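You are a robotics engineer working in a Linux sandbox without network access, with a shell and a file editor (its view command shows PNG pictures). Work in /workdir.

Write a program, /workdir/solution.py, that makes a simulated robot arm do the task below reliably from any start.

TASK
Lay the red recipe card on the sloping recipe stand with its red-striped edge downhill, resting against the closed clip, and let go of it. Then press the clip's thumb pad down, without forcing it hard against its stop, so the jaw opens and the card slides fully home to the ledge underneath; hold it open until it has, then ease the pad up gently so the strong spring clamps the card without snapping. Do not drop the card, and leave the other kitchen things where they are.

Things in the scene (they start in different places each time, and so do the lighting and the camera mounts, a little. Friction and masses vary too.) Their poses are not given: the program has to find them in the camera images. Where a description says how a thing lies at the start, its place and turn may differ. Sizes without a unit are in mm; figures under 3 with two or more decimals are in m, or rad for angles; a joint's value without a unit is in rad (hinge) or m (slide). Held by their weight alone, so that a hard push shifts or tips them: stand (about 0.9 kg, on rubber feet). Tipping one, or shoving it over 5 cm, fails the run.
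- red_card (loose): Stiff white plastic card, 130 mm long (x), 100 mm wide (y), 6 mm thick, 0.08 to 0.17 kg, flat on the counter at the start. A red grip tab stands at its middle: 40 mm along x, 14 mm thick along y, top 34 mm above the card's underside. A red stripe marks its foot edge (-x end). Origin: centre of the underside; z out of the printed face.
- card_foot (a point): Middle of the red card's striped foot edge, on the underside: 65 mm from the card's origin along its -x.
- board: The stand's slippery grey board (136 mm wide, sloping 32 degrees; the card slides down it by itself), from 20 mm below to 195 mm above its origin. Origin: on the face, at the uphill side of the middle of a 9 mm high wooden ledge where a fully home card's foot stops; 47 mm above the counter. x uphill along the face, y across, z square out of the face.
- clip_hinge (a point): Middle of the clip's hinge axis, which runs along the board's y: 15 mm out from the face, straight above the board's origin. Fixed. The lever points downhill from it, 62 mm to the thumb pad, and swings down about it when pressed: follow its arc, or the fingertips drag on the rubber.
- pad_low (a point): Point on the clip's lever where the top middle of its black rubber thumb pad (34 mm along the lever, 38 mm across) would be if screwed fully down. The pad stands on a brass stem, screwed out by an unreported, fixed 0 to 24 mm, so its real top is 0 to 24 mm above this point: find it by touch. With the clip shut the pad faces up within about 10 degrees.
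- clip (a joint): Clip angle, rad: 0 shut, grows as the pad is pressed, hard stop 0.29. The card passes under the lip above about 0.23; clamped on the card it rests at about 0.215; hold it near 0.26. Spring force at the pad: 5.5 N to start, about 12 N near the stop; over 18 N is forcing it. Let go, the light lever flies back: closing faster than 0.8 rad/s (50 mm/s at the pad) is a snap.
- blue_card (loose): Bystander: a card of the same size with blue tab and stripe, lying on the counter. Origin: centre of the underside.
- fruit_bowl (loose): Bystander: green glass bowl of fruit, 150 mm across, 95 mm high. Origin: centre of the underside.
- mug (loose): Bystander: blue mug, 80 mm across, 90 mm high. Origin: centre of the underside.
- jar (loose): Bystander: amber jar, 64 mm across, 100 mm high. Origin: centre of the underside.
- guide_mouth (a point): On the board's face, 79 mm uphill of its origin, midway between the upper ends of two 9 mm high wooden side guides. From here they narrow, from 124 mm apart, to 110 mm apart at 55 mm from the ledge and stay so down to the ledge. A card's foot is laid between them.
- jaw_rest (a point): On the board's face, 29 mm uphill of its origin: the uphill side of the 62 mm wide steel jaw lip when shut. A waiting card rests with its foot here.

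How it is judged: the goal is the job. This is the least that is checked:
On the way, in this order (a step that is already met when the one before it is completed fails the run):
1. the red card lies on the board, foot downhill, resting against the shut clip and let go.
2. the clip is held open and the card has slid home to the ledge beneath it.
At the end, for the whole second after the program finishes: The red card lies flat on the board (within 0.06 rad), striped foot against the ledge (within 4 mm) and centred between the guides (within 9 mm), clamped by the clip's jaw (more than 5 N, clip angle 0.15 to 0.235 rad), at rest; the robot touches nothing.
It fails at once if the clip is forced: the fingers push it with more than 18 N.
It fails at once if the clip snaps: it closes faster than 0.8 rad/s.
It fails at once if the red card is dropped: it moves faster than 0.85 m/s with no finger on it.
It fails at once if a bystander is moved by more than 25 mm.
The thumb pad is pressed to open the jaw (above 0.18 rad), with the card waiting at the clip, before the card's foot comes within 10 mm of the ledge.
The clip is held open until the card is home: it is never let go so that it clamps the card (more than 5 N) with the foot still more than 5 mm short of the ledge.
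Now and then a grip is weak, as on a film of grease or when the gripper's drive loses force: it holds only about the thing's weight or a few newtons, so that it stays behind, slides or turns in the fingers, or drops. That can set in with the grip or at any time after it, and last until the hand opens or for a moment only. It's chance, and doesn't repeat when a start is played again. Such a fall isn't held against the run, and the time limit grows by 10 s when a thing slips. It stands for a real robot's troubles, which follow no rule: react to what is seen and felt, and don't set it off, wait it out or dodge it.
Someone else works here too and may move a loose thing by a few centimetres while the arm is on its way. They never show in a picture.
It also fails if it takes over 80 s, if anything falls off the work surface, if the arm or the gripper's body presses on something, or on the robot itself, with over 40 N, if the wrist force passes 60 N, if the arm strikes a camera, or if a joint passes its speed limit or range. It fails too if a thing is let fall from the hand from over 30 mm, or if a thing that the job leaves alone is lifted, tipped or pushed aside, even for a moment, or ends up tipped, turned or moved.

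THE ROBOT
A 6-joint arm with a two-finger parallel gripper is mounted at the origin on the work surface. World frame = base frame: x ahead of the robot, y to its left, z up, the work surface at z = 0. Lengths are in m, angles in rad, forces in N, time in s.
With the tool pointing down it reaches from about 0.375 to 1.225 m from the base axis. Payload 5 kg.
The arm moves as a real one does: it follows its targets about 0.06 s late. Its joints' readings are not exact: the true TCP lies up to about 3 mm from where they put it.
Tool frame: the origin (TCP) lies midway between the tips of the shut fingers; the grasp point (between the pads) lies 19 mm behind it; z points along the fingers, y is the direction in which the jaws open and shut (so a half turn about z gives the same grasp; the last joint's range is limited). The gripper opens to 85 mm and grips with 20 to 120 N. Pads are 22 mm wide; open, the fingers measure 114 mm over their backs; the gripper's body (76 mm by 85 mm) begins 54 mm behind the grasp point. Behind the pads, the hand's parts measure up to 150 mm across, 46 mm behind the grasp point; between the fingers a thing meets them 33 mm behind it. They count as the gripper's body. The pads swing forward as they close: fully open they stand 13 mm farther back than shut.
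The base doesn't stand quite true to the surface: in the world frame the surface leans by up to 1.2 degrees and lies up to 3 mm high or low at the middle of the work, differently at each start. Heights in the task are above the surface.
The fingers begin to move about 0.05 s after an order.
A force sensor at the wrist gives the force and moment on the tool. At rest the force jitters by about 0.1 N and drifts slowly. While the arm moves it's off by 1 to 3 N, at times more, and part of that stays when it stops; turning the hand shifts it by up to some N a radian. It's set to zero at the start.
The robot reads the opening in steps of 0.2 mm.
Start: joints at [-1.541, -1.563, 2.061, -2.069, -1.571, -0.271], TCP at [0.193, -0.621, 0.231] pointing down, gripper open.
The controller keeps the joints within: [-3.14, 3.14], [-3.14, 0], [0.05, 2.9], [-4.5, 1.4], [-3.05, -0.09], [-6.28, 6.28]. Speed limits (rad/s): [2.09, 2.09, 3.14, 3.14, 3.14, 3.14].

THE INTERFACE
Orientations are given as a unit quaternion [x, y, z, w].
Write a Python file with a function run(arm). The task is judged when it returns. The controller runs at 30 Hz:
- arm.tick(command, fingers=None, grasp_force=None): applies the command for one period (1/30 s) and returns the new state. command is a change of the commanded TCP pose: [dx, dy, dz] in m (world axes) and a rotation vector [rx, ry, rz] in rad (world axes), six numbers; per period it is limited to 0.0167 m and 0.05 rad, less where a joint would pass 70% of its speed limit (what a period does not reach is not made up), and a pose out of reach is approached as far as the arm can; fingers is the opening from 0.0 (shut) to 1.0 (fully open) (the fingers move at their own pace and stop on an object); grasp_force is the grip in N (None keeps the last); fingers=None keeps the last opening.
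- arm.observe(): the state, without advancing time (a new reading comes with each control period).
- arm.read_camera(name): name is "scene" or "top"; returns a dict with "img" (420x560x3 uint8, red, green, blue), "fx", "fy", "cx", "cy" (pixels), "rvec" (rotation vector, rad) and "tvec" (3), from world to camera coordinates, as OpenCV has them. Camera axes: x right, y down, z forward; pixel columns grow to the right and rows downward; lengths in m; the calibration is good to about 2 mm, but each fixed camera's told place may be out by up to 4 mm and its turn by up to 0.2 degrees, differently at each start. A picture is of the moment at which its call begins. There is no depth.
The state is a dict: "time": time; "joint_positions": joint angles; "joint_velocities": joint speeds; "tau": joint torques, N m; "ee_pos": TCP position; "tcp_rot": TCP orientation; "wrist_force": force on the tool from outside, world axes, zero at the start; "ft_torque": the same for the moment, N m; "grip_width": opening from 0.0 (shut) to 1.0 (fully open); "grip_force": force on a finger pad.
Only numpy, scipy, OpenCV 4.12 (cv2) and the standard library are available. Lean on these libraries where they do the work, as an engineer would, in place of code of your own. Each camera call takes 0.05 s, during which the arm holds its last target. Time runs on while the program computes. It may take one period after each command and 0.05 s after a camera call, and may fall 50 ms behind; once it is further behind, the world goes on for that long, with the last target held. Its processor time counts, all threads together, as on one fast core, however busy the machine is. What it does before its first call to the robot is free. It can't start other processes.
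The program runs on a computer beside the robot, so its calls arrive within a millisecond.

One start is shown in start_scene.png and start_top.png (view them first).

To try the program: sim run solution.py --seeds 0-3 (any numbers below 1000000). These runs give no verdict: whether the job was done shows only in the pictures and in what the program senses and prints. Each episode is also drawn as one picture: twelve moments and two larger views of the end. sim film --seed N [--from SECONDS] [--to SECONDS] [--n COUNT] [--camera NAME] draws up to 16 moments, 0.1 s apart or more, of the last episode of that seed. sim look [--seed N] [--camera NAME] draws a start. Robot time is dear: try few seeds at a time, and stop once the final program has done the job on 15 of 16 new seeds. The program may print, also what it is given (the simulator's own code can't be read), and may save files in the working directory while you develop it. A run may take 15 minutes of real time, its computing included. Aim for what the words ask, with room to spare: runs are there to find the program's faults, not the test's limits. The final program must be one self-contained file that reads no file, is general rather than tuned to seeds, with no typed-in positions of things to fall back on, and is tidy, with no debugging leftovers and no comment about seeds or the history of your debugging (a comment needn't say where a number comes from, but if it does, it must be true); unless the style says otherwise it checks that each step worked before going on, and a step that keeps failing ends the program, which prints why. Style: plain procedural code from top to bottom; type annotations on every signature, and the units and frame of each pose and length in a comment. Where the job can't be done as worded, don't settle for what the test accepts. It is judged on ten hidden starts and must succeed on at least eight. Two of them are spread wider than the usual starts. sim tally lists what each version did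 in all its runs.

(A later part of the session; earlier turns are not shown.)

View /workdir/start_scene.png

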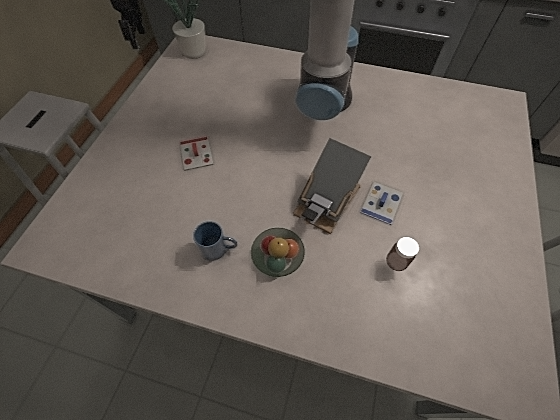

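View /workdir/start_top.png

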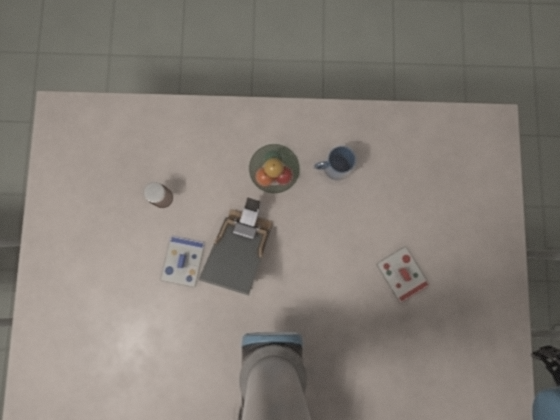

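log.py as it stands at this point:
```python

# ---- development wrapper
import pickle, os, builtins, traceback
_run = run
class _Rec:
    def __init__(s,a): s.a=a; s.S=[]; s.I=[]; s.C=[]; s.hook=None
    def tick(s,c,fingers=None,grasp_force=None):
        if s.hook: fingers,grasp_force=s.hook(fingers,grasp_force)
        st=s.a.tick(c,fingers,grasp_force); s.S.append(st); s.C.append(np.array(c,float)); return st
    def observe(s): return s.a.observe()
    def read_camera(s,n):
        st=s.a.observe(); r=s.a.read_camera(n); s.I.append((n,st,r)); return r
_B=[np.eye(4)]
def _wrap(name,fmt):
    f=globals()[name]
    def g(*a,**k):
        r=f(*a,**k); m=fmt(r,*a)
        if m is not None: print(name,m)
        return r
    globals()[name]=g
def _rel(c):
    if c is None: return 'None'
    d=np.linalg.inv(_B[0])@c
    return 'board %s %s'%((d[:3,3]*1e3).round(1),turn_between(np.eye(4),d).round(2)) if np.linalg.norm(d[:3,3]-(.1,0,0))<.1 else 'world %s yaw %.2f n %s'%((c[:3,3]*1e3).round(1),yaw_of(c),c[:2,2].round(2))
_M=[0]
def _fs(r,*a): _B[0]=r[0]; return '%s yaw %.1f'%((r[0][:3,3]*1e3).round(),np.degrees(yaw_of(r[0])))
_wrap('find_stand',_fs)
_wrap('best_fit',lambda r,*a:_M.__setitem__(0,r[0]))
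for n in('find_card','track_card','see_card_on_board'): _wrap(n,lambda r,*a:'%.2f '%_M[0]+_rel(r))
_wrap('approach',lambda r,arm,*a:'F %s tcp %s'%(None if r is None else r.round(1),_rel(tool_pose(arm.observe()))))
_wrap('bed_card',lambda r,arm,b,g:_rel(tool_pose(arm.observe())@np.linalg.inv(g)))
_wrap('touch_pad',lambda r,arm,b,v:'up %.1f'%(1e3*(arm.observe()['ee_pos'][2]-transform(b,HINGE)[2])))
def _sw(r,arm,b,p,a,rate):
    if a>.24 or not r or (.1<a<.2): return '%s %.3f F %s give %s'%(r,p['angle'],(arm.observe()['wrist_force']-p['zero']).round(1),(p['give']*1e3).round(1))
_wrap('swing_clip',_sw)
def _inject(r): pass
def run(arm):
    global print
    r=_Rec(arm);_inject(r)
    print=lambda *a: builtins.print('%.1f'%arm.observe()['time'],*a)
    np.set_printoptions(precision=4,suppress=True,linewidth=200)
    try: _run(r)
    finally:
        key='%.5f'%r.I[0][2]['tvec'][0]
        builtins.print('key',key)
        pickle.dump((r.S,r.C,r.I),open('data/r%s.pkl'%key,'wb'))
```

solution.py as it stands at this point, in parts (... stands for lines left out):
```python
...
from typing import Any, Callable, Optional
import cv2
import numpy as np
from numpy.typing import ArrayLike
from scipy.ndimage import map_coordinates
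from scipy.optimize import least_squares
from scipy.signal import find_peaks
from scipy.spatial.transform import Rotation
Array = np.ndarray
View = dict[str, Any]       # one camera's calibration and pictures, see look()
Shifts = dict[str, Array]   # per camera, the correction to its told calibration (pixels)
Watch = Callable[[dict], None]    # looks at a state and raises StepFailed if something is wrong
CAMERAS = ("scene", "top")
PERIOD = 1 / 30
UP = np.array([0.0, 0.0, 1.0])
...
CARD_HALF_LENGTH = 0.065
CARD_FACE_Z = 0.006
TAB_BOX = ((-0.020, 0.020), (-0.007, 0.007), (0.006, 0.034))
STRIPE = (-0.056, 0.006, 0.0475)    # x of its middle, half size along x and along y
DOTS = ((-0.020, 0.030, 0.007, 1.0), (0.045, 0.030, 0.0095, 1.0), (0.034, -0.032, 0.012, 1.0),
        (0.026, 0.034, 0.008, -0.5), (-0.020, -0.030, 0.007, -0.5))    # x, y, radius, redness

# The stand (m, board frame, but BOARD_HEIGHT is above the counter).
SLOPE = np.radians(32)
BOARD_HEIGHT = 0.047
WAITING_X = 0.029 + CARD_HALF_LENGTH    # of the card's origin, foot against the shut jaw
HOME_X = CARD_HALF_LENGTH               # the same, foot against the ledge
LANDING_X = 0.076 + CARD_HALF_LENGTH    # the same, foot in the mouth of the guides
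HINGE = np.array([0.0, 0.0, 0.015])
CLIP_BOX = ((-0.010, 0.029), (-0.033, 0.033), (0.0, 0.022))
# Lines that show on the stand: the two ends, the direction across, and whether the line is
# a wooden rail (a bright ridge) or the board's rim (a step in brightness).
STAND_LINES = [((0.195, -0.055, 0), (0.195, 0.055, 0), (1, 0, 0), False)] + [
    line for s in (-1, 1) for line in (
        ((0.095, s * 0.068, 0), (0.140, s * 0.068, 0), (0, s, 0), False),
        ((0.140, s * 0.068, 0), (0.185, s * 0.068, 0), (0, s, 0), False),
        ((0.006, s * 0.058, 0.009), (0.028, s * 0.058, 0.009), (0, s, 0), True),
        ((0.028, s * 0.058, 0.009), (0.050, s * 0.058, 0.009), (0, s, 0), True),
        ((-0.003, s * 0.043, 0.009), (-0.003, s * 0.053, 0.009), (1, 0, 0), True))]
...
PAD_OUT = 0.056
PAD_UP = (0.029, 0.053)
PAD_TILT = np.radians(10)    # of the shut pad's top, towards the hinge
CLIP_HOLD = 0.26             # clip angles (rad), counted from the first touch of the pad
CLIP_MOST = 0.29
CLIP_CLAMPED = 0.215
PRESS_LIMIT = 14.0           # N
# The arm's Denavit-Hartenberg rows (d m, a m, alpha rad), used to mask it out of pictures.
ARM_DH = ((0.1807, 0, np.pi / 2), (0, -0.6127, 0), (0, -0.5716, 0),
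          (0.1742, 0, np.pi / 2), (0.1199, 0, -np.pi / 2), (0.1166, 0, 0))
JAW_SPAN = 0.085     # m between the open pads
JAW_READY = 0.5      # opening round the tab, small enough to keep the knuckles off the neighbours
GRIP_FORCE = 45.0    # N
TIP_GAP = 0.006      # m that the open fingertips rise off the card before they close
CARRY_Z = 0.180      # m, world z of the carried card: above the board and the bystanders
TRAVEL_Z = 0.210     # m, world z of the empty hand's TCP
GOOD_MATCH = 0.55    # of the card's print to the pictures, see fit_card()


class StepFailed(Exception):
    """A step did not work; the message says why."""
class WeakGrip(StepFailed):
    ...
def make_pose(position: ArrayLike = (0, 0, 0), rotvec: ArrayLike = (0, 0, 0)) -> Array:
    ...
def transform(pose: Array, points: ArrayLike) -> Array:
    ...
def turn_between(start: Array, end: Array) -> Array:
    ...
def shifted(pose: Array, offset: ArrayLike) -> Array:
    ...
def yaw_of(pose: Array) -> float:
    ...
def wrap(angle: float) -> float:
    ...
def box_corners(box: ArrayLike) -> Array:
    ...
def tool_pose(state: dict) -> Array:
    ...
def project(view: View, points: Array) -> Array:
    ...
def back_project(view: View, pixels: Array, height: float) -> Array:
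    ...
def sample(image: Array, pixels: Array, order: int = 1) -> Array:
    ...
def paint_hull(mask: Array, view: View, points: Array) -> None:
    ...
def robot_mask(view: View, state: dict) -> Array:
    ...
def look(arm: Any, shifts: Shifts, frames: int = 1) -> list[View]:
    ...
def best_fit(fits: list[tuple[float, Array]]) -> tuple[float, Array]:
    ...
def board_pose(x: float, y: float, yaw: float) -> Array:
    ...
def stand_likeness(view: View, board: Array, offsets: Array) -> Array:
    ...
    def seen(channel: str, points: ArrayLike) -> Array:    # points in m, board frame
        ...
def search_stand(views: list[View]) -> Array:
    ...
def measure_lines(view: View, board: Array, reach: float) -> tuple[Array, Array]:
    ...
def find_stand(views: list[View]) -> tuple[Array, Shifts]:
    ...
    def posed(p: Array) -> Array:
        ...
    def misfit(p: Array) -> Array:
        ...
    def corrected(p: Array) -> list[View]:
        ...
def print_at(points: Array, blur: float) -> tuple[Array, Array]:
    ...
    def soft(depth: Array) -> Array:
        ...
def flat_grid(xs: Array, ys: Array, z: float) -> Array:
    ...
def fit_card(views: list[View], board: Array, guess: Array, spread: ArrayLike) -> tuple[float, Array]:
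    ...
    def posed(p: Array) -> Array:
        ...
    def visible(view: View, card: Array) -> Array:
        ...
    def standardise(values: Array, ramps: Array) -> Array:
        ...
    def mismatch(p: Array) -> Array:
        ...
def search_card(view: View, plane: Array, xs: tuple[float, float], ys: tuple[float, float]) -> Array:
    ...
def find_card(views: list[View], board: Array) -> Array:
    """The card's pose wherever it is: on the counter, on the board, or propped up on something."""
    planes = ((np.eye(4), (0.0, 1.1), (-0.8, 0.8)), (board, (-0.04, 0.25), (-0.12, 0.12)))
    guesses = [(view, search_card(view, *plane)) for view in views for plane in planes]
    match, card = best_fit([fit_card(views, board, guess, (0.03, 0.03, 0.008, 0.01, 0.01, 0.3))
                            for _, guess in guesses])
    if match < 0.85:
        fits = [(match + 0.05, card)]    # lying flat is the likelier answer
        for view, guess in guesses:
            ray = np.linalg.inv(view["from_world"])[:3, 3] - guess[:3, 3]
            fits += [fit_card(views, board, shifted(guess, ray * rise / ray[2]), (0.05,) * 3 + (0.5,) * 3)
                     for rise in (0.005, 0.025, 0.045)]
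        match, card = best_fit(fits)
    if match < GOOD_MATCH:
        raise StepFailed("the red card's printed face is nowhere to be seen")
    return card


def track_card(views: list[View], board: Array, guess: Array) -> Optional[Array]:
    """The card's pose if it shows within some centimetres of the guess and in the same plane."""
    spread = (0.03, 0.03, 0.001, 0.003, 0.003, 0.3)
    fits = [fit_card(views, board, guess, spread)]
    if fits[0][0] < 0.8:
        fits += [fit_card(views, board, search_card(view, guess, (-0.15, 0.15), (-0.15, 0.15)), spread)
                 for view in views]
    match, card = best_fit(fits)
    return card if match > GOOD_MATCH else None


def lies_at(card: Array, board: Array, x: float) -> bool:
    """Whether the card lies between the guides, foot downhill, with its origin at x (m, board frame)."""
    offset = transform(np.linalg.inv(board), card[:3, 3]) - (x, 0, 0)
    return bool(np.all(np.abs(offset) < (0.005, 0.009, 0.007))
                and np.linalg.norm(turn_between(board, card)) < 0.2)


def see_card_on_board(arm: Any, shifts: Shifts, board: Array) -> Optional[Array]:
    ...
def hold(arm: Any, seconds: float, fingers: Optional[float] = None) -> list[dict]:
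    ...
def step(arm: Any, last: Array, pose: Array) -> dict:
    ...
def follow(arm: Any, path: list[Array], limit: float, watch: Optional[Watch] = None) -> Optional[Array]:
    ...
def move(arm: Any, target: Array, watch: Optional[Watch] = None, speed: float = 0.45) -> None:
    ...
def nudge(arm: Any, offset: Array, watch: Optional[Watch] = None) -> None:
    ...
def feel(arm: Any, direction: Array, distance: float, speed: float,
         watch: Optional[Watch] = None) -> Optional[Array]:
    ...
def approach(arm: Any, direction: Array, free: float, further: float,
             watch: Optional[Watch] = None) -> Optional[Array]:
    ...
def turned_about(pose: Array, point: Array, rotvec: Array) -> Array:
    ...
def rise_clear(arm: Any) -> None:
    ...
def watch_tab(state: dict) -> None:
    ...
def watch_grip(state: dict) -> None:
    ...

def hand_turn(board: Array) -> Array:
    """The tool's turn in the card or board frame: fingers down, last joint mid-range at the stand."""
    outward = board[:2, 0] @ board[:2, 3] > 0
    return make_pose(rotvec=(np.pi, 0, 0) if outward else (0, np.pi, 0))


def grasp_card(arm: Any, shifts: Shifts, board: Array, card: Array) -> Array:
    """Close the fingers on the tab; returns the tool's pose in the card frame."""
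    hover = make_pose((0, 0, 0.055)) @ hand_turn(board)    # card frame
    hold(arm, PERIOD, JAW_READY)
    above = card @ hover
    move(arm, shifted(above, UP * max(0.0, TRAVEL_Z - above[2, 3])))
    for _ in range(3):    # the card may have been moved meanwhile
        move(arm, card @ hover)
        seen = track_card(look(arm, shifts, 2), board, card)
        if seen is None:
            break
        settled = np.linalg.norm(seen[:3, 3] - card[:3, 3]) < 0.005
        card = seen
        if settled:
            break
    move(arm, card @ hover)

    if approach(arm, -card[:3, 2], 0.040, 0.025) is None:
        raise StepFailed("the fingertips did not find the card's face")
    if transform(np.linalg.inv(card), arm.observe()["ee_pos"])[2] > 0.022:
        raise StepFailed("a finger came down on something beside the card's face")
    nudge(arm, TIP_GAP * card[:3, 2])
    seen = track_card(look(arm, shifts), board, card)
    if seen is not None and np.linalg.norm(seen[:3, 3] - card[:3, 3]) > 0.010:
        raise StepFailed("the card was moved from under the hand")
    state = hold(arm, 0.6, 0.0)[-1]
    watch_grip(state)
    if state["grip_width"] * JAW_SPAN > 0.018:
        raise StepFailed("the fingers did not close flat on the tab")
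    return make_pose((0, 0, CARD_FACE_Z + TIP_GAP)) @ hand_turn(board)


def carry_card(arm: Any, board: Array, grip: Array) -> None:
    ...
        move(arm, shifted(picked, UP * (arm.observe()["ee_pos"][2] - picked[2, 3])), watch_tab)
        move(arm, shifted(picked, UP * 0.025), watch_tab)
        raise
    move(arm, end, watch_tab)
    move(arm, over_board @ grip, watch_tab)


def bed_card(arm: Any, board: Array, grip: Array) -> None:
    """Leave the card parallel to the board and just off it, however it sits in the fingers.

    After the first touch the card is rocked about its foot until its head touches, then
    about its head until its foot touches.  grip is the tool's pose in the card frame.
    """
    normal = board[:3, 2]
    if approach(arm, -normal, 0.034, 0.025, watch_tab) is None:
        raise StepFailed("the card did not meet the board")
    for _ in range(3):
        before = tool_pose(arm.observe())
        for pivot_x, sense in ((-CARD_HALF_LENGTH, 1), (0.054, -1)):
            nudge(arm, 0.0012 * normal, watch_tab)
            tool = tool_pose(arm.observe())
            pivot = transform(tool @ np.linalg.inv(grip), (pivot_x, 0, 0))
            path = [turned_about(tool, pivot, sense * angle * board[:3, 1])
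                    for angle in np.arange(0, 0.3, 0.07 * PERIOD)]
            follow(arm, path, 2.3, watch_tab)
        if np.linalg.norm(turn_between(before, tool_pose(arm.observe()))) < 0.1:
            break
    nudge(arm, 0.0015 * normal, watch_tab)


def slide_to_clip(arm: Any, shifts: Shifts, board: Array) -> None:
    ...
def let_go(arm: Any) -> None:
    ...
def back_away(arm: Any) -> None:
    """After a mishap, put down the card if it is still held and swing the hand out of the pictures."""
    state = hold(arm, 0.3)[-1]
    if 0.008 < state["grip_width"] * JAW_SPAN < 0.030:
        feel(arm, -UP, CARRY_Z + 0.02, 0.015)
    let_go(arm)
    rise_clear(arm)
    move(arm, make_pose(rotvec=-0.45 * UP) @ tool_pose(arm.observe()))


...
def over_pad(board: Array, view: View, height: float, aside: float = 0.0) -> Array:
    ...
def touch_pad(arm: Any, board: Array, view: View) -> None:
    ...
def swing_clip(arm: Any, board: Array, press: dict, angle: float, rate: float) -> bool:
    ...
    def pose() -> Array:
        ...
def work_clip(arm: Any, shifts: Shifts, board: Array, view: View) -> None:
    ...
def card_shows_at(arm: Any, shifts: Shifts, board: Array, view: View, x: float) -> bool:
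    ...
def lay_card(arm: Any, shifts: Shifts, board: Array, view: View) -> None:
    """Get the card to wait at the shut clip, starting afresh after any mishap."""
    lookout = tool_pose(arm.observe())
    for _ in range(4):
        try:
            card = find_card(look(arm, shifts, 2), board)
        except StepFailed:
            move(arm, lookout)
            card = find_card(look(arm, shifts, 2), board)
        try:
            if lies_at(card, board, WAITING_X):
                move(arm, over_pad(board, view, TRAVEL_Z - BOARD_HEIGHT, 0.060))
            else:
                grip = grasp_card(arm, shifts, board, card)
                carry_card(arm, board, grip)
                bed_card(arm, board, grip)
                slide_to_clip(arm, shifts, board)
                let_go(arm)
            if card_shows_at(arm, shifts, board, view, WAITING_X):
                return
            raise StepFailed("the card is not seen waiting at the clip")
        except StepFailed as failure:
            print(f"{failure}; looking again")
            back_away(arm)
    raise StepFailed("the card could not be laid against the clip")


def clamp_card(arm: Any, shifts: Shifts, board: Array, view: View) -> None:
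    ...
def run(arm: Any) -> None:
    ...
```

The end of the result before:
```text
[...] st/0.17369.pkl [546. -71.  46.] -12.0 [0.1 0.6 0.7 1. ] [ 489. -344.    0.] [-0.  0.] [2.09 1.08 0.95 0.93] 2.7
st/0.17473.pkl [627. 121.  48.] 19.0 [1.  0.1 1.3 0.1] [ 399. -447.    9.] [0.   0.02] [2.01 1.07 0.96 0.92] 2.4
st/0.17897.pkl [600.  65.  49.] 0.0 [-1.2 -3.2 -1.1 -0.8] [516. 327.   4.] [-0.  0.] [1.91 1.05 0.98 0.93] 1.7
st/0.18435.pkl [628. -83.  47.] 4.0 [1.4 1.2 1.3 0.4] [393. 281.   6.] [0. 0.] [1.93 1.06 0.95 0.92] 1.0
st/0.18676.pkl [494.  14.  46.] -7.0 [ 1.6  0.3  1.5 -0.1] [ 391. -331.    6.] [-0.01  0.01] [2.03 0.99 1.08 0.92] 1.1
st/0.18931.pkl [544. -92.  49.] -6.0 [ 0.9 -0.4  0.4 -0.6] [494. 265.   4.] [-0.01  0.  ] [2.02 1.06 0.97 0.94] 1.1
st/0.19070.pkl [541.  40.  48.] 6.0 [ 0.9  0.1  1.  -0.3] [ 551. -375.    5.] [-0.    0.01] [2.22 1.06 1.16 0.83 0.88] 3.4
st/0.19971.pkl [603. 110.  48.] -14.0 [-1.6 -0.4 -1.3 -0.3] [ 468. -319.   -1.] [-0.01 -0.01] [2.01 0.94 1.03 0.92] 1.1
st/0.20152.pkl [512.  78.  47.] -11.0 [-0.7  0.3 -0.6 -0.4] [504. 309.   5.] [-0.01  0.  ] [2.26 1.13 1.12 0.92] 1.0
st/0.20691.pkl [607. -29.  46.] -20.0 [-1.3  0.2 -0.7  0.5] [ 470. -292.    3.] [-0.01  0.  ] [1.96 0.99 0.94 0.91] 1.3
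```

```bash
cd /workdir; sed -i 's/(0.03, 0.03, 0.008, 0.01, 0.01, 0.3)/(0.03, 0.03, 0.008, 0.003, 0.003, 0.3)/; s/spread = (0.03, 0.03, 0.001, 0.003, 0.003, 0.3)/spread = (0.03, 0.03, 0.001, 0.002, 0.002, 0.3)/' solution.py
cat > inj.py <<'E'

def _inject(r):
    global move, carry_card
    key=round(r.a.read_camera('scene')['tvec'][0],4)
    which,delay,kind=_PLAN[key]
    st={'n':None,'t':None,'done':False}
    m0,c0=move,carry_card
    def carry_card(*a):
        if not st['done']: st['n']=0;st['done']=True
        return c0(*a)
    def move(arm,*a,**k):
        if st['n'] is not None:
            if st['n']==which: st['t']=arm.observe()['time']+delay; builtins.print('INJECT',kind,st['t'])
            st['n']+=1
        return m0(arm,*a,**k)
    cur=[None]
    def hook(f,g):
        if f is not None: cur[0]=f
        t=r.a.observe()['time']
        if st['t'] and kind=='drop':
            if st['t']<t<st['t']+.25: return .24,g
            if st['t']<t<st['t']+.35: return cur[0],g
        return f,g
    r.hook=hook
    if kind=='weak':
        t0=r.tick
        def tick(*a,**k):
            s=dict(t0(*a,**k))
            if st['t'] and st['t']<s['time']<st['t']+1: s['grip_force']=2.
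            return s
        r.tick=tick
_PLAN={.1478:(1,1.,'weak'),.1133:(0,0.05,'drop'),.1643:(1,1.2,'drop'),.1187:(2,.5,'drop'),.1507:(3,.4,'drop')}
E
cat solution.py log.py inj.py > devi.py; sim run devi.py --seeds 4-7; sim run devi.py --seeds 0
```

```text
seed 4: ran (58.21 s, 2.23 s of it while the program computed)
  peaks (forces smoothed over 0.04 s; joint_speed as a share of its limit): {'wrist_N': 12.43, 'joint_speed': 0.46}
  printed:
    0.6 find_stand [622. -21.  47.] yaw 163.0
    1.7 find_card 0.92 world [433.4 415.7   7.4] yaw 3.02 n [0. 0.]
    7.3 track_card 0.91 world [433.3 417.    7.1] yaw 3.01 n [0. 0.]
    12.3 approach F [-2.  -1.4  7.7] tcp world [433.4 417.    9.5] yaw -0.13 n [-0. -0.]
    12.8 track_card 0.89 world [433.2 416.8   6.9] yaw 3.02 n [0. 0.]
    INJECT drop 13.4
    14.1 the grip is weak; looking again
    19.7 find_card 0.93 world [432.8 415.7   7.2] yaw 3.01 n [0. 0.]
    22.2 track_card 0.91 world [432.7 416.8   7. ] yaw 3.00 n [0. 0.]
    27.2 approach F [-1.  -0.4  3.9] tcp world [432.7 416.8   9.6] yaw -0.14 n [-0. -0.]
    27.6 track_card 0.89 world [432.5 416.4   6.8] yaw 3.01 n [0. 0.]
    35.2 approach F [ 1.2 -0.3  5.3] tcp board [141.   -0.1  19. ] [ 0.   -3.14  0.  ]
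    37.2 bed_card board [141.   -0.1   9.1] [-0.   -0.01  0.  ]
    37.4 track_card 0.91 board [140.5   0.6   7.7] [-0.   -0.    0.01]
    41.3 approach F [-3.1  1.3  3.7] tcp board [93.9 -0.7 21. ] [-0.    3.13  0.  ]
    43.8 see_card_on_board 0.90 board [93.5 -0.2  3.9] [-0. -0.  0.]
    48.5 touch_pad up 40.3
    51.8 swing_clip True 0.260 F [-1.9  0.5  9.5] give [-1.   0.3 -0.2]
    52.8 see_card_on_board 0.90 board [64.5  0.1  3.9] [ 0. -0. -0.]
    54.0 swing_clip True 0.175 F [ 0.4 -0.5 -0.1] give [-1.1  0.3 -0.2]
    56.8 see_card_on_board 0.87 board [64.6  0.1  3. ] [-0.   -0.   -0.01]
    56.8 the card is home under the clip
    key 0.11329
seed 5: ran (55.97 s, 1.92 s of it while the program computed)
  peaks (forces smoothed over 0.04 s; joint_speed as a share of its limit): {'wrist_N': 8.84, 'joint_speed': 0.46}
  printed:
    0.7 find_stand [543.  60.  48.] yaw 172.0
    1.4 find_card 0.92 world [ 350.3 -342.3   -3.6] yaw -1.77 n [-0.   -0.01]
    5.8 track_card 0.91 world [ 351.  -342.2   -2.9] yaw -1.77 n [-0.   -0.02]
    10.9 approach F [-1.4  2.8  9. ] tcp world [ 351.  -342.3   -0.9] yaw 1.37 n [0.   0.01]
    11.3 track_card 0.92 world [ 351.3 -342.1   -1.9] yaw -1.77 n [-0.   -0.02]
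    INJECT drop 14.149999999999999
    14.6 the card is not in the fingers; looking again
    17.9 find_card 0.91 world [ 351.8 -332.2   -4.1] yaw 3.12 n [ 0. -0.]
    20.3 track_card 0.92 world [ 352.  -333.1   -4. ] yaw 3.12 n [ 0. -0.]
    25.1 approach F [-0.3  0.7  3.6] tcp world [ 352.  -333.1   -0.4] yaw -0.02 n [-0.  0.]
    25.5 track_card 0.91 world [ 351.9 -333.    -4.3] yaw 3.11 n [ 0. -0.]
    33.6 approach F [ 1.3 -0.5  2.1] tcp board [140.9   0.1  15.4] [-0.   -3.14  0.  ]
    35.8 bed_card board [140.9   0.1   5.1] [ 0.   -0.02 -0.  ]
    36.0 track_card 0.91 board [139.8   0.2   6.4] [ 0. -0. -0.]
    39.5 approach F [-1.6  0.   2.2] tcp board [94.3  0.1 17.2] [ 0.    3.13 -0.  ]
    42.1 see_card_on_board 0.91 board [93.5  1.4  3.9] [-0. -0. -0.]
    46.3 touch_pad up 47.3
    49.6 swing_clip True 0.260 F [-1.2  0.6  9. ] give [-0.2  0.1 -0. ]
    50.6 see_card_on_board 0.83 board [64.6  1.6  2.7] [-0.   -0.   -0.01]
    51.8 swing_clip True 0.175 F [0.6 0.1 0.1] give [-0.3  0.1 -0. ]
    54.6 see_card_on_board 0.92 board [64.4  1.3  3.7] [-0.  0.  0.]
    54.6 the card is home under the clip
    key 0.16428
seed 6: ran (55.43 s, 4.08 s of it while the program computed)
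  peaks (forces smoothed over 0.04 s; joint_speed as a share of its limit): {'wrist_N': 8.97, 'joint_speed': 0.44}
  printed:
    1.3 find_stand [610.  61.  47.] yaw 175.2
    2.5 find_card 0.88 world [ 610.1 -186.1   -0.1] yaw 1.77 n [-0. -0.]
    6.2 track_card 0.77 world [ 609.7 -186.    -0.2] yaw 1.77 n [-0. -0.]
    10.0 approach F [-2.3  1.2  8.9] tcp world [ 610.1 -186.3    7.9] yaw -1.37 n [0. 0.]
    10.6 track_card 0.76 world [ 609.7 -185.9   -0.4] yaw 1.78 n [-0. -0.]
    INJECT drop 14.3917
    14.8 the card is not in the fingers; looking again
    18.4 find_card 0.87 world [623.  -64.    5.3] yaw -2.71 n [ 0.02 -0.05]
    21.1 track_card 0.69 world [624.2 -64.8   5.1] yaw -2.67 n [ 0.02 -0.05]
    24.8 approach F [-1.   0.1  4. ] tcp world [624.6 -65.3  15.4] yaw 0.47 n [-0.02  0.05]
    25.4 track_card 0.72 world [624.6 -65.4   5. ] yaw -2.68 n [ 0.02 -0.05]
    32.6 approach F [ 0.9 -0.3  2.8] tcp board [140.8   0.1  19.3] [-0.   -3.14  0.  ]
    34.9 bed_card board [140.8   0.1   8.5] [ 0.  0. -0.]
    35.1 track_card 0.91 board [139.2   0.3   3.1] [ 0. -0.  0.]
    38.5 approach F [-1.5  0.2  2.4] tcp board [95.3  0.1 20.5] [-0.   -3.14  0.  ]
    41.1 see_card_on_board 0.90 board [93.9  0.9 -0.1] [-0.    0.   -0.01]
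    45.7 touch_pad up 41.9
    49.0 swing_clip True 0.260 F [-2.   0.2  9.5] give [-1.5  0.2 -0.3]
    50.0 see_card_on_board 0.87 board [65.   0.8  0.9] [-0.   -0.01  0.  ]
    51.2 swing_clip True 0.175 F [ 0.2  0.2 -0.2] give [-1.6  0.2 -0.3]
    54.0 see_card_on_board 0.90 board [64.6  0.6  0.9] [0.   0.   0.01]
    54.0 the card is home under the clip
    key 0.11871
seed 7: ran (37.08 s, 2.33 s of it while the program computed)
  peaks (forces smoothed over 0.04 s; joint_speed as a share of its limit): {'wrist_N': 9.31, 'joint_speed': 0.44}
  printed:
    0.7 find_stand [603. -60.  47.] yaw 169.1
    1.7 find_card 0.91 world [421.2 190.7   2.2] yaw 1.33 n [-0. -0.]
    6.4 track_card 0.92 world [420.4 190.8   1.4] yaw 1.33 n [-0. -0.]
    10.6 approach F [-3.  -0.7  7.8] tcp world [420.4 190.8   8.6] yaw -1.81 n [0. 0.]
    11.0 track_card 0.91 world [420.7 190.6   1.6] yaw 1.33 n [-0. -0.]
    INJECT drop 16.224999999999998
    16.7 the card is not in the fingers; looking again
    20.5 find_card 0.93 board [94.9 -3.9  0.2] [-0.   -0.   -0.03]
    22.7 see_card_on_board 0.91 board [95.  -4.1  0.4] [-0.    0.   -0.03]
    27.4 touch_pad up 40.0
    30.7 swing_clip True 0.260 F [-1.5  1.2  9.2] give [-0.8  0.4 -0.1]
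    31.7 see_card_on_board 0.92 board [65.  -3.5  0.9] [-0.    0.    0.01]
    32.9 swing_clip True 0.175 F [ 0.2 -0.1 -0.1] give [-0.8  0.4 -0.2]
    35.7 see_card_on_board 0.91 board [65.2 -3.7  0.5] [-0.  0.  0.]
    35.7 the card is home under the clip
    key 0.15071
seed 4 drawn, picture: /workdir/pics/film_50_4.png
seed 5 drawn, picture: /workdir/pics/film_50_5.png
seed 6 drawn, picture: /workdir/pics/film_50_6.png
seed 7 drawn, picture: /workdir/pics/film_50_7.png
4 run
seed 0: ran (75.57 s, 2.48 s of it while the program computed)
  peaks (forces smoothed over 0.04 s; joint_speed as a share of its limit): {'wrist_N': 25.08, 'joint_speed': 0.44}
  printed:
    0.8 find_stand [562. -78.  48.] yaw 161.2
    1.4 find_card 0.91 world [437.2 249.9   7.6] yaw -1.68 n [-0. -0.]
    6.3 track_card 0.86 world [437.2 250.2   7.6] yaw -1.68 n [-0. -0.]
    10.8 approach F [-3.3 -1.  11.8] tcp world [437.2 249.9  11.2] yaw 1.46 n [0. 0.]
    11.2 track_card 0.84 world [438.5 250.4   8.1] yaw -1.68 n [-0. -0.]
    INJECT weak 13.8333
    16.2 the grip is weak; looking again
    22.6 find_card 0.91 world [436.4 250.2   7.7] yaw -1.69 n [-0. -0.]
    24.9 track_card 0.85 world [436.6 250.4   7.8] yaw -1.69 n [-0. -0.]
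    29.4 approach F [-1.  -0.4  4.4] tcp world [436.6 250.1  11.3] yaw 1.46 n [0. 0.]
    29.8 track_card 0.84 world [437.9 250.4   8.7] yaw -1.69 n [-0. -0.]
    30.4 the grip is weak; looking again
    35.3 find_card 0.92 world [435.4 250.3   7.6] yaw -1.69 n [ 0. -0.]
    37.6 track_card 0.86 world [435.4 250.6   7.6] yaw -1.69 n [ 0. -0.]
    42.1 approach F [-3.9 -1.  10. ] tcp world [435.5 250.2  11.2] yaw 1.45 n [0. 0.]
    42.5 track_card 0.84 world [436.9 250.6   8.4] yaw -1.69 n [-0. -0.]
    51.7 approach F [ 1.3 -0.4  2.4] tcp board [141.   -0.1  16.9] [ 0.   -3.14 -0.  ]
    54.0 bed_card board [141.   -0.1   6.1] [ 0.   -0.03  0.  ]
    54.2 track_card 0.93 board [142.   -0.8   7.7] [-0. -0.  0.]
    58.1 approach F [-2.1  0.8  2.4] tcp board [91.9  0.7 18.1] [-0.    3.12  0.  ]
    60.7 see_card_on_board 0.90 board [93.4  0.1  3. ] [-0.    0.   -0.01]
    65.8 touch_pad up 35.7
    69.1 swing_clip True 0.260 F [-1.6  1.1 11.6] give [-0.7  0.4 -0.1]
    70.1 see_card_on_board 0.88 board [64.3  0.3  3. ] [-0.   -0.01 -0.  ]
    71.3 swing_clip True 0.175 F [-0.2  0.6  0.9] give [-0.7  0.4 -0.1]
    74.2 see_card_on_board 0.92 board [64.3  0.2  3.5] [-0.   -0.   -0.01]
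    74.2 the card is home under the clip
    key 0.14776
seed 0 drawn, picture: /workdir/pics/film_51_0.png
1 run
```

```bash
cd /workdir; python3 plot.py 0.14776 10 46; cp pics/p.png pics/p1.png;  python3 plot.py 0.11871 10 56
```

View /workdir/pics/p1.png

View /workdir/pics/i.png

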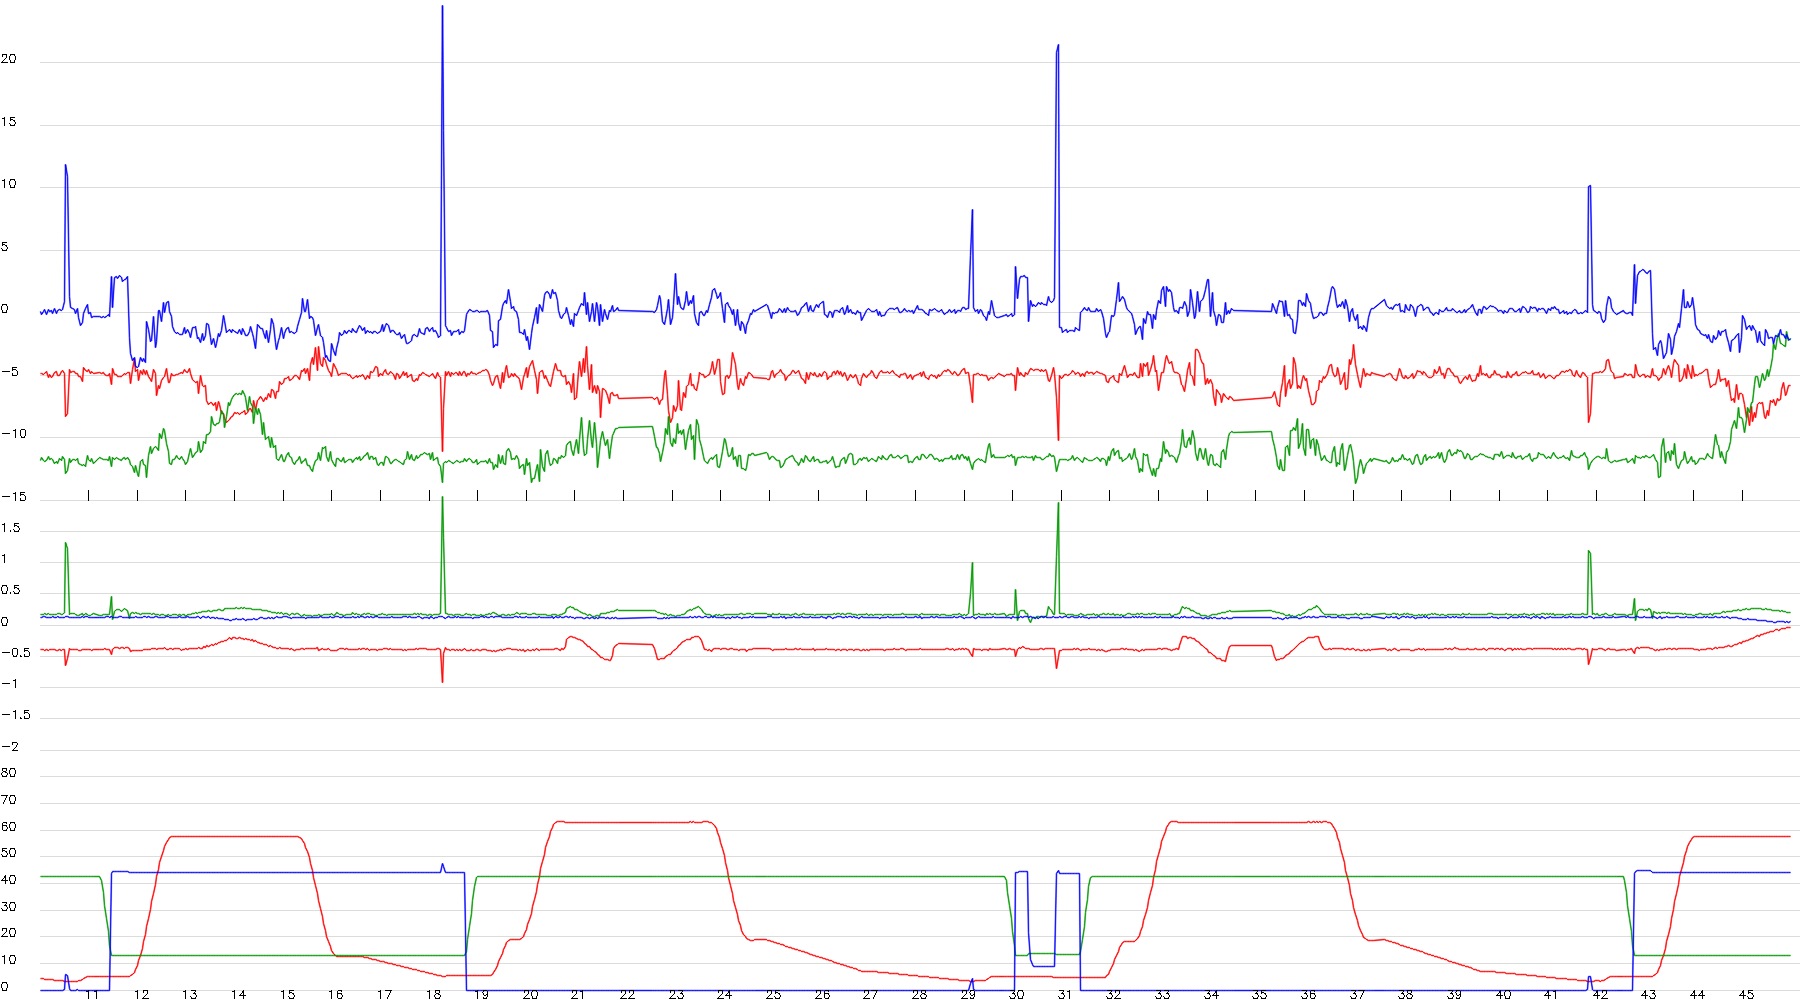

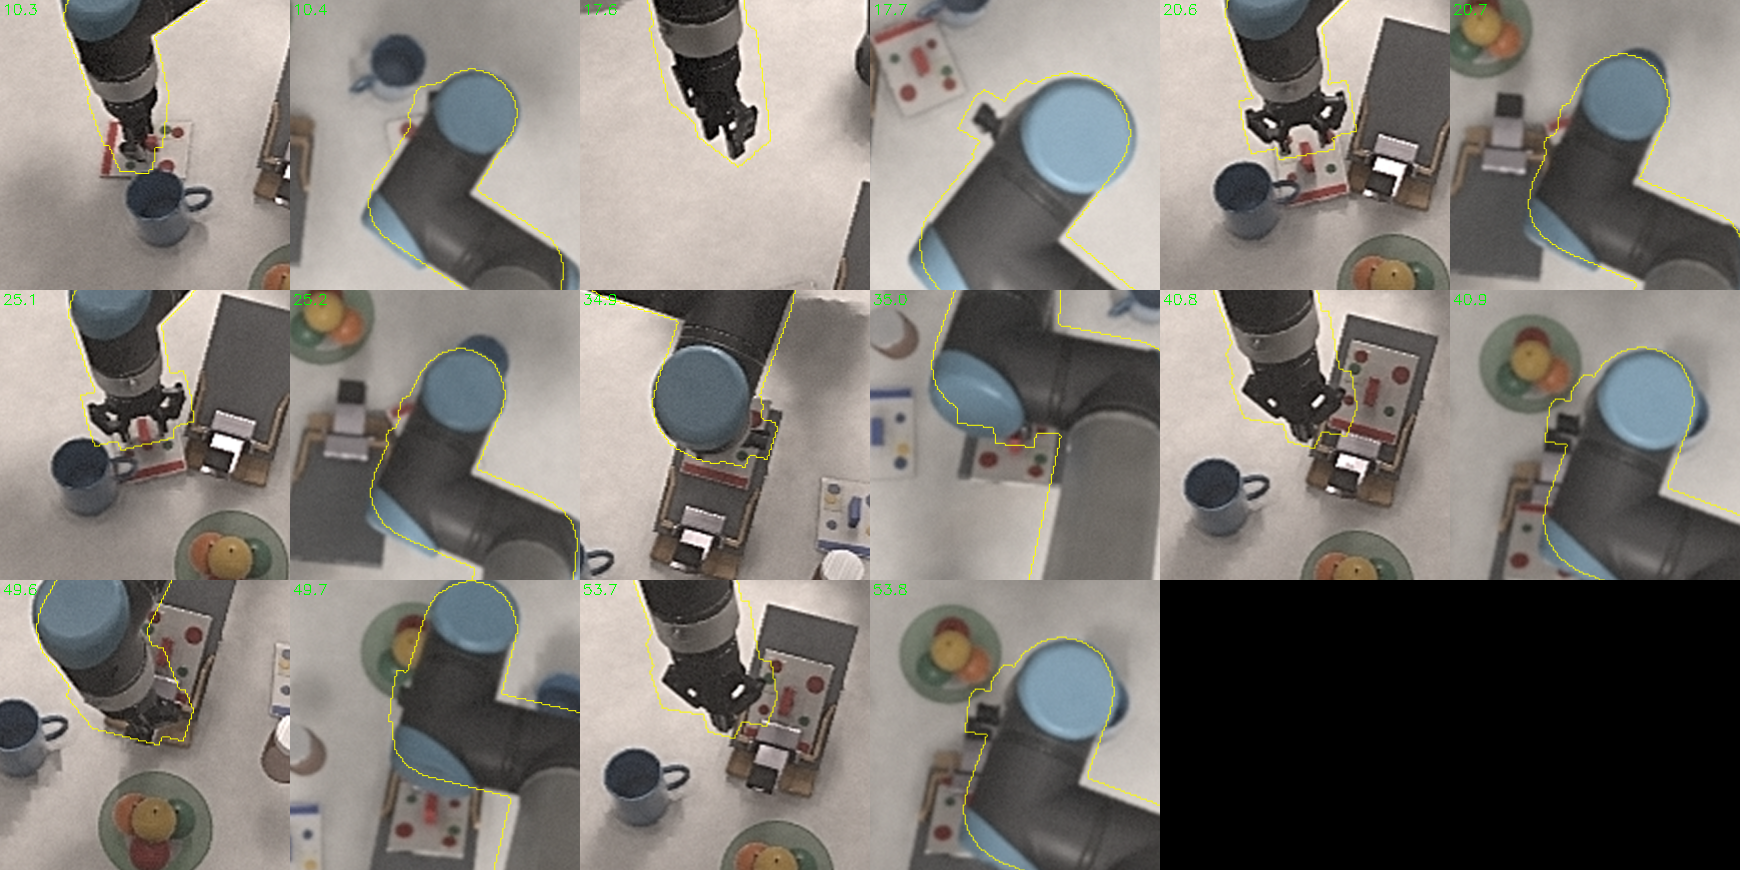

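```bash
cd /workdir; python3 - <<'E'
s=open('solution.py').read()
def rep(a,b):
    global s
    assert s.count(a)==1,a
    s=s.replace(a,b)
i=s.index("def grasp_card(");j=s.index("def bed_card(")
s=s[:i]+'''def hand_on_card(board: Array, height: float) -> Array:
    """The tool's pose in the card frame, astride the tab at a height (m) above the underside."""
    return make_pose((0, 0, height)) @ hand_turn(board)


def reach_card(arm: Any, shifts: Shifts, board: Array, card: Array) -> Array:
    """Hover over the tab, following the card if it has been moved; returns the card's pose."""
    hover = hand_on_card(board, 0.055)
    hold(arm, PERIOD, JAW_READY)
    above = card @ hover
    move(arm, shifted(above, UP * max(0.0, TRAVEL_Z - above[2, 3])))
    move(arm, above)
    for _ in range(3):
        seen = track_card(look(arm, shifts, 2), board, card)
        if seen is None:
            break
        moved = np.linalg.norm(seen[:3, 3] - card[:3, 3]) > 0.005
        card = seen
        move(arm, card @ hover)
        if not moved:
            break
    return card


def grip_tab(arm: Any, shifts: Shifts, board: Array, card: Array) -> None:
    """Feel for the card's face with the open fingertips, rise a little, and close on the tab."""
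    def height() -> float:    # m, of the TCP in the card frame
        return transform(np.linalg.inv(card), arm.observe()["ee_pos"])[2]

    if approach(arm, -card[:3, 2], height() - 0.015, 0.025) is None:
        raise StepFailed("the fingertips did not find the card's face")
    if height() > 0.022:
        raise StepFailed("the hand came down on something other than the card's face")
    nudge(arm, TIP_GAP * card[:3, 2])
    seen = track_card(look(arm, shifts), board, card)
    if seen is not None and np.linalg.norm(seen[:3, 3] - card[:3, 3]) > 0.010:
        raise StepFailed("the card was moved from under the hand")
    state = hold(arm, 0.5, 0.0)[-1]
    watch_tab(state)
    if state["grip_width"] * JAW_SPAN > 0.018:
        raise StepFailed("the fingers did not close flat on the tab")


def put_back(arm: Any, picked: Array) -> None:
    """Set the card down where it was gripped, at the tool pose picked, and open the fingers."""
    height = hold(arm, 0.2)[-1]["ee_pos"][2] - picked[2, 3]    # m
    if height > 0.003:
        move(arm, shifted(picked, UP * height), watch_tab)
        height = min(height, 0.025)    # the card may have sunk in the fingers by this much
        move(arm, shifted(picked, UP * height), watch_tab)
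        approach(arm, -UP, height - 0.005, 0.010, watch_tab)
    hold(arm, 0.4, JAW_READY)


def level_carry(board: Array, pose: Array) -> Array:
    """Tool pose that carries the card level above a pose's origin, headed like the board."""
    return make_pose((*pose[:2, 3], CARRY_Z), (0, 0, yaw_of(board))) @ hand_on_card(board, GRIP_Z)


def pick_card(arm: Any, shifts: Shifts, board: Array, card: Array) -> None:
    """Lift the card and turn it to the board's heading; a weak grip is put back and taken afresh."""
    card = reach_card(arm, shifts, board, card)
    for watch in (watch_grip, watch_grip, watch_tab):
        grip_tab(arm, shifts, board, card)
        picked = tool_pose(arm.observe())
        try:
            watch(arm.observe())
            nudge(arm, UP * max(0.0, CARRY_Z + GRIP_Z - picked[2, 3]), watch)
            move(arm, level_carry(board, picked), watch)
            return
        except WeakGrip as failure:
            print(f"{failure}; gripping afresh")
            put_back(arm, picked)


def carry_card(arm: Any, board: Array) -> None:
    """Bring the card over the mouth of the guides and tilt it parallel to the board."""
    over_board = board @ make_pose((LANDING_X, 0, 0.045))
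    move(arm, level_carry(board, over_board), watch_tab)
    move(arm, over_board @ hand_on_card(board, GRIP_Z), watch_tab)


'''+s[j:]
rep("def bed_card(arm: Any, board: Array, grip: Array)","def bed_card(arm: Any, board: Array)")
rep("touches.  grip is the tool's pose in the card frame.","touches.")
rep("np.linalg.inv(grip), (pivot_x, 0, 0))","np.linalg.inv(hand_on_card(board, GRIP_Z)), (pivot_x, 0, 0))")
rep("        for pivot_x, sense in ((-CARD_HALF_LENGTH, 1), (0.054, -1)):","        for pivot_x, sense in ((-CARD_HALF_LENGTH, 1), (BOARD_TOP_X - LANDING_X, -1)):")
rep("BOARD_HEIGHT = 0.047\n","BOARD_HEIGHT = 0.047\nBOARD_TOP_X = 0.195\n")
rep("[((0.195, -0.055, 0), (0.195, 0.055, 0),","[((BOARD_TOP_X, -0.055, 0), (BOARD_TOP_X, 0.055, 0),")
rep("CARRY_Z = 0.180 ","GRIP_Z = CARD_FACE_Z + TIP_GAP    # m, of the TCP in the frame of the held card\nCARRY_Z = 0.180 ")
rep('''                grip = grasp_card(arm, shifts, board, card)
                carry_card(arm, board, grip)
                bed_card(arm, board, grip)
''','''                pick_card(arm, shifts, board, card)
                carry_card(arm, board)
                bed_card(arm, board)
''')
rep("CARRY_Z + 0.02, 0.015)","CARRY_Z + 0.02, 0.012)")
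rep("(0.005, 0.009, 0.007)","(0.005, 0.009, 0.009)")
open('solution.py','w').write(s)
t=open('log.py').read()
t=t.replace("lambda r,arm,b,g:_rel(tool_pose(arm.observe())@np.linalg.inv(g))","lambda r,arm,b:_rel(tool_pose(arm.observe())@np.linalg.inv(hand_on_card(b,GRIP_Z)))")
open('log.py','w').write(t)
E
cat > inj.py <<'E'

def _inject(r):
    global grip_tab
    key=round(r.a.read_camera('scene')['tvec'][0],4)
    kind,val=_PLAN[key]; g0=grip_tab; st={'t':None,'done':False}
    def grip_tab(arm,sh,b,card):
        g0(arm,sh,b,card)
        if st['done']: return
        st['done']=True
        if kind=='weak': st['t']=arm.observe()['time']+val
        else:
            hold(arm,.4,.5);t=tool_pose(arm.observe())
            move(arm,shifted(turned_about(t,t[:3,3]+UP*.012,val*card[:3,1]),UP*.009));hold(arm,.5,0.)
    t0=r.tick
    def tick(*a,**k):
        s=dict(t0(*a,**k))
        if st['t'] and st['t']<s['time']<st['t']+1: s['grip_force']=2.
        return s
    r.tick=tick
_PLAN={.1027:('pitch',.3),.1711:('weak',2.),.1564:('pitch',-.3),.1565:('pitch',-.3)}
E
cat solution.py log.py inj.py > devi.py; sim run devi.py --seeds 1-3
```

```text
seed 1: ran (48.13 s, 2.17 s of it while the program computed)
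  peaks (forces smoothed over 0.04 s; joint_speed as a share of its limit): {'wrist_N': 9.1, 'joint_speed': 0.39}
  printed:
    1.2 find_stand [569.  -8.  46.] yaw -161.4
    2.0 find_card 0.88 world [467.  192.8   2.9] yaw -2.60 n [0. 0.]
    6.7 track_card 0.81 world [467.4 192.9   3. ] yaw -2.62 n [0. 0.]
    11.2 approach F [-2.3 -0.   8.8] tcp world [467.5 192.9   7.6] yaw 0.52 n [-0. -0.]
    11.9 track_card 0.76 world [467.4 192.6   3.2] yaw -2.61 n [0. 0.]
    19.6 approach F [0.7 0.1 2.4] tcp board [141.1  -0.1  43.9] [ 0.   -3.14 -0.  ]
    27.3 bed_card board [137.5   0.1  17.4] [ 0.    0.28 -0.  ]
    27.5 track_card 0.83 board [143.9  -4.7   1.9] [ 0.   -0.   -0.01]
    31.5 approach F [-2.  -0.3  1.9] tcp board [90.7  4.8 28.9] [-0.   -2.86 -0.  ]
    34.1 see_card_on_board 0.80 board [93.4  0.5  2.8] [-0.    0.   -0.01]
    38.5 touch_pad up 44.6
    41.8 swing_clip True 0.260 F [-2.   0.5  7.7] give [-0.8  0.  -0.1]
    42.7 see_card_on_board 0.86 board [65.   0.4  1. ] [ 0. -0.  0.]
    43.9 swing_clip True 0.175 F [ 0.3 -0.2 -0.5] give [-0.8  0.  -0.1]
    46.8 see_card_on_board 0.80 board [64.6  0.8  3.2] [-0. -0. -0.]
    46.8 the card is home under the clip
    key 0.10266
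seed 2: ran (49.38 s, 1.57 s of it while the program computed)
  peaks (forces smoothed over 0.04 s; joint_speed as a share of its limit): {'wrist_N': 8.49, 'joint_speed': 0.44}; upsets: ['red_card was moved 19 mm at 5.9 s']
  printed:
    0.7 find_stand [564. -49.  47.] yaw 164.5
    1.5 find_card 0.93 world [536.3 363.1   9.3] yaw -1.33 n [-0.  0.]
    6.8 track_card 0.88 world [553.  353.7   9.5] yaw -1.32 n [-0.  0.]
    7.5 track_card 0.88 world [552.7 353.7   9.7] yaw -1.32 n [-0.  0.]
    12.8 approach F [-2.  -1.2  7. ] tcp world [552.7 353.8  10.5] yaw 1.82 n [ 0. -0.]
    13.2 track_card 0.86 world [551.5 353.6   9. ] yaw -1.32 n [-0.  0.]
    13.8 the grip is weak; gripping afresh
    16.1 approach F [-1.5 -0.6  5. ] tcp world [552.7 353.7  10.5] yaw 1.82 n [ 0. -0.]
    16.5 track_card 0.85 world [551.9 353.9   8.6] yaw -1.31 n [-0.  0.]
    26.6 approach F [ 1.4 -0.7  2.5] tcp board [140.9  -0.1  14.5] [ 0.   -3.14  0.  ]
    29.0 bed_card board [140.9  -0.1   3.6] [ 0.   -0.03  0.  ]
    29.2 track_card 0.94 board [139.2  -2.1   7.5] [ 0. -0.  0.]
    33.0 approach F [-2.7  0.6  3.1] tcp board [94.7  2.  15.6] [-0.    3.11  0.  ]
    35.6 see_card_on_board 0.92 board [93.4 -0.4  3.8] [-0.    0.   -0.01]
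    39.7 touch_pad up 48.1
    43.0 swing_clip True 0.260 F [-1.6  0.5  8.3] give [-0.5  0.2 -0.1]
    44.0 see_card_on_board 0.90 board [64.4  0.   3.9] [-0.   -0.   -0.01]
    45.2 swing_clip True 0.175 F [-0.1  0.   0.1] give [-0.5  0.2 -0.1]
    48.0 see_card_on_board 0.91 board [64.5 -0.2  3.9] [-0.    0.   -0.01]
    48.0 the card is home under the clip
    key 0.17109
seed 3: ran (51.42 s, 1.67 s of it while the program computed)
  peaks (forces smoothed over 0.04 s; joint_speed as a share of its limit): {'wrist_N': 8.98, 'joint_speed': 0.45}; upsets: ['red_card was moved 25 mm at 4.3 s']
  printed:
    0.8 find_stand [544. -86.  45.] yaw -176.6
    1.6 find_card 0.92 world [527.  235.5   1.4] yaw -1.20 n [-0.  0.]
    6.6 track_card 0.88 world [514.  257.    1.1] yaw -1.20 n [-0.  0.]
    7.3 track_card 0.92 world [514.  257.2   1.4] yaw -1.20 n [-0.  0.]
    12.2 approach F [-1.7 -0.1  5.8] tcp world [514.1 257.2   4. ] yaw 1.94 n [ 0. -0.]
    12.7 track_card 0.89 world [514.3 257.2   1.6] yaw -1.20 n [-0.  0.]
    22.7 approach F [1.7 0.2 2.3] tcp board [141.1  -0.   34.5] [ 0.   -3.14 -0.  ]
    30.6 bed_card board [144.    0.    9.3] [ 0.   -0.29  0.  ]
    30.8 track_card 0.85 board [137.2   1.9   1.9] [-0.   -0.   -0.03]
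    34.1 approach F [-2.4  0.1  2.3] tcp board [99.1 -1.9 20.8] [-0.    2.85  0.  ]
    37.0 see_card_on_board 0.91 board [94.2 -0.8  0.2] [-0.  0.  0.]
    41.8 touch_pad up 40.4
    45.0 swing_clip True 0.260 F [-1.5  1.3  8.9] give [-0.3  0.1 -0.1]
    46.0 see_card_on_board 0.89 board [65.3 -0.1  0.6] [0. 0. 0.]
    47.2 swing_clip True 0.175 F [0.3 0.2 0.2] give [-0.3  0.1 -0.1]
    50.0 see_card_on_board 0.89 board [65.3  0.   0.3] [-0.    0.   -0.01]
    50.0 the card is home under the clip
    key 0.15645
seed 1 drawn, picture: /workdir/pics/film_54_1.png
seed 2 drawn, picture: /workdir/pics/film_54_2.png
seed 3 drawn, picture: /workdir/pics/film_54_3.png
3 run
```

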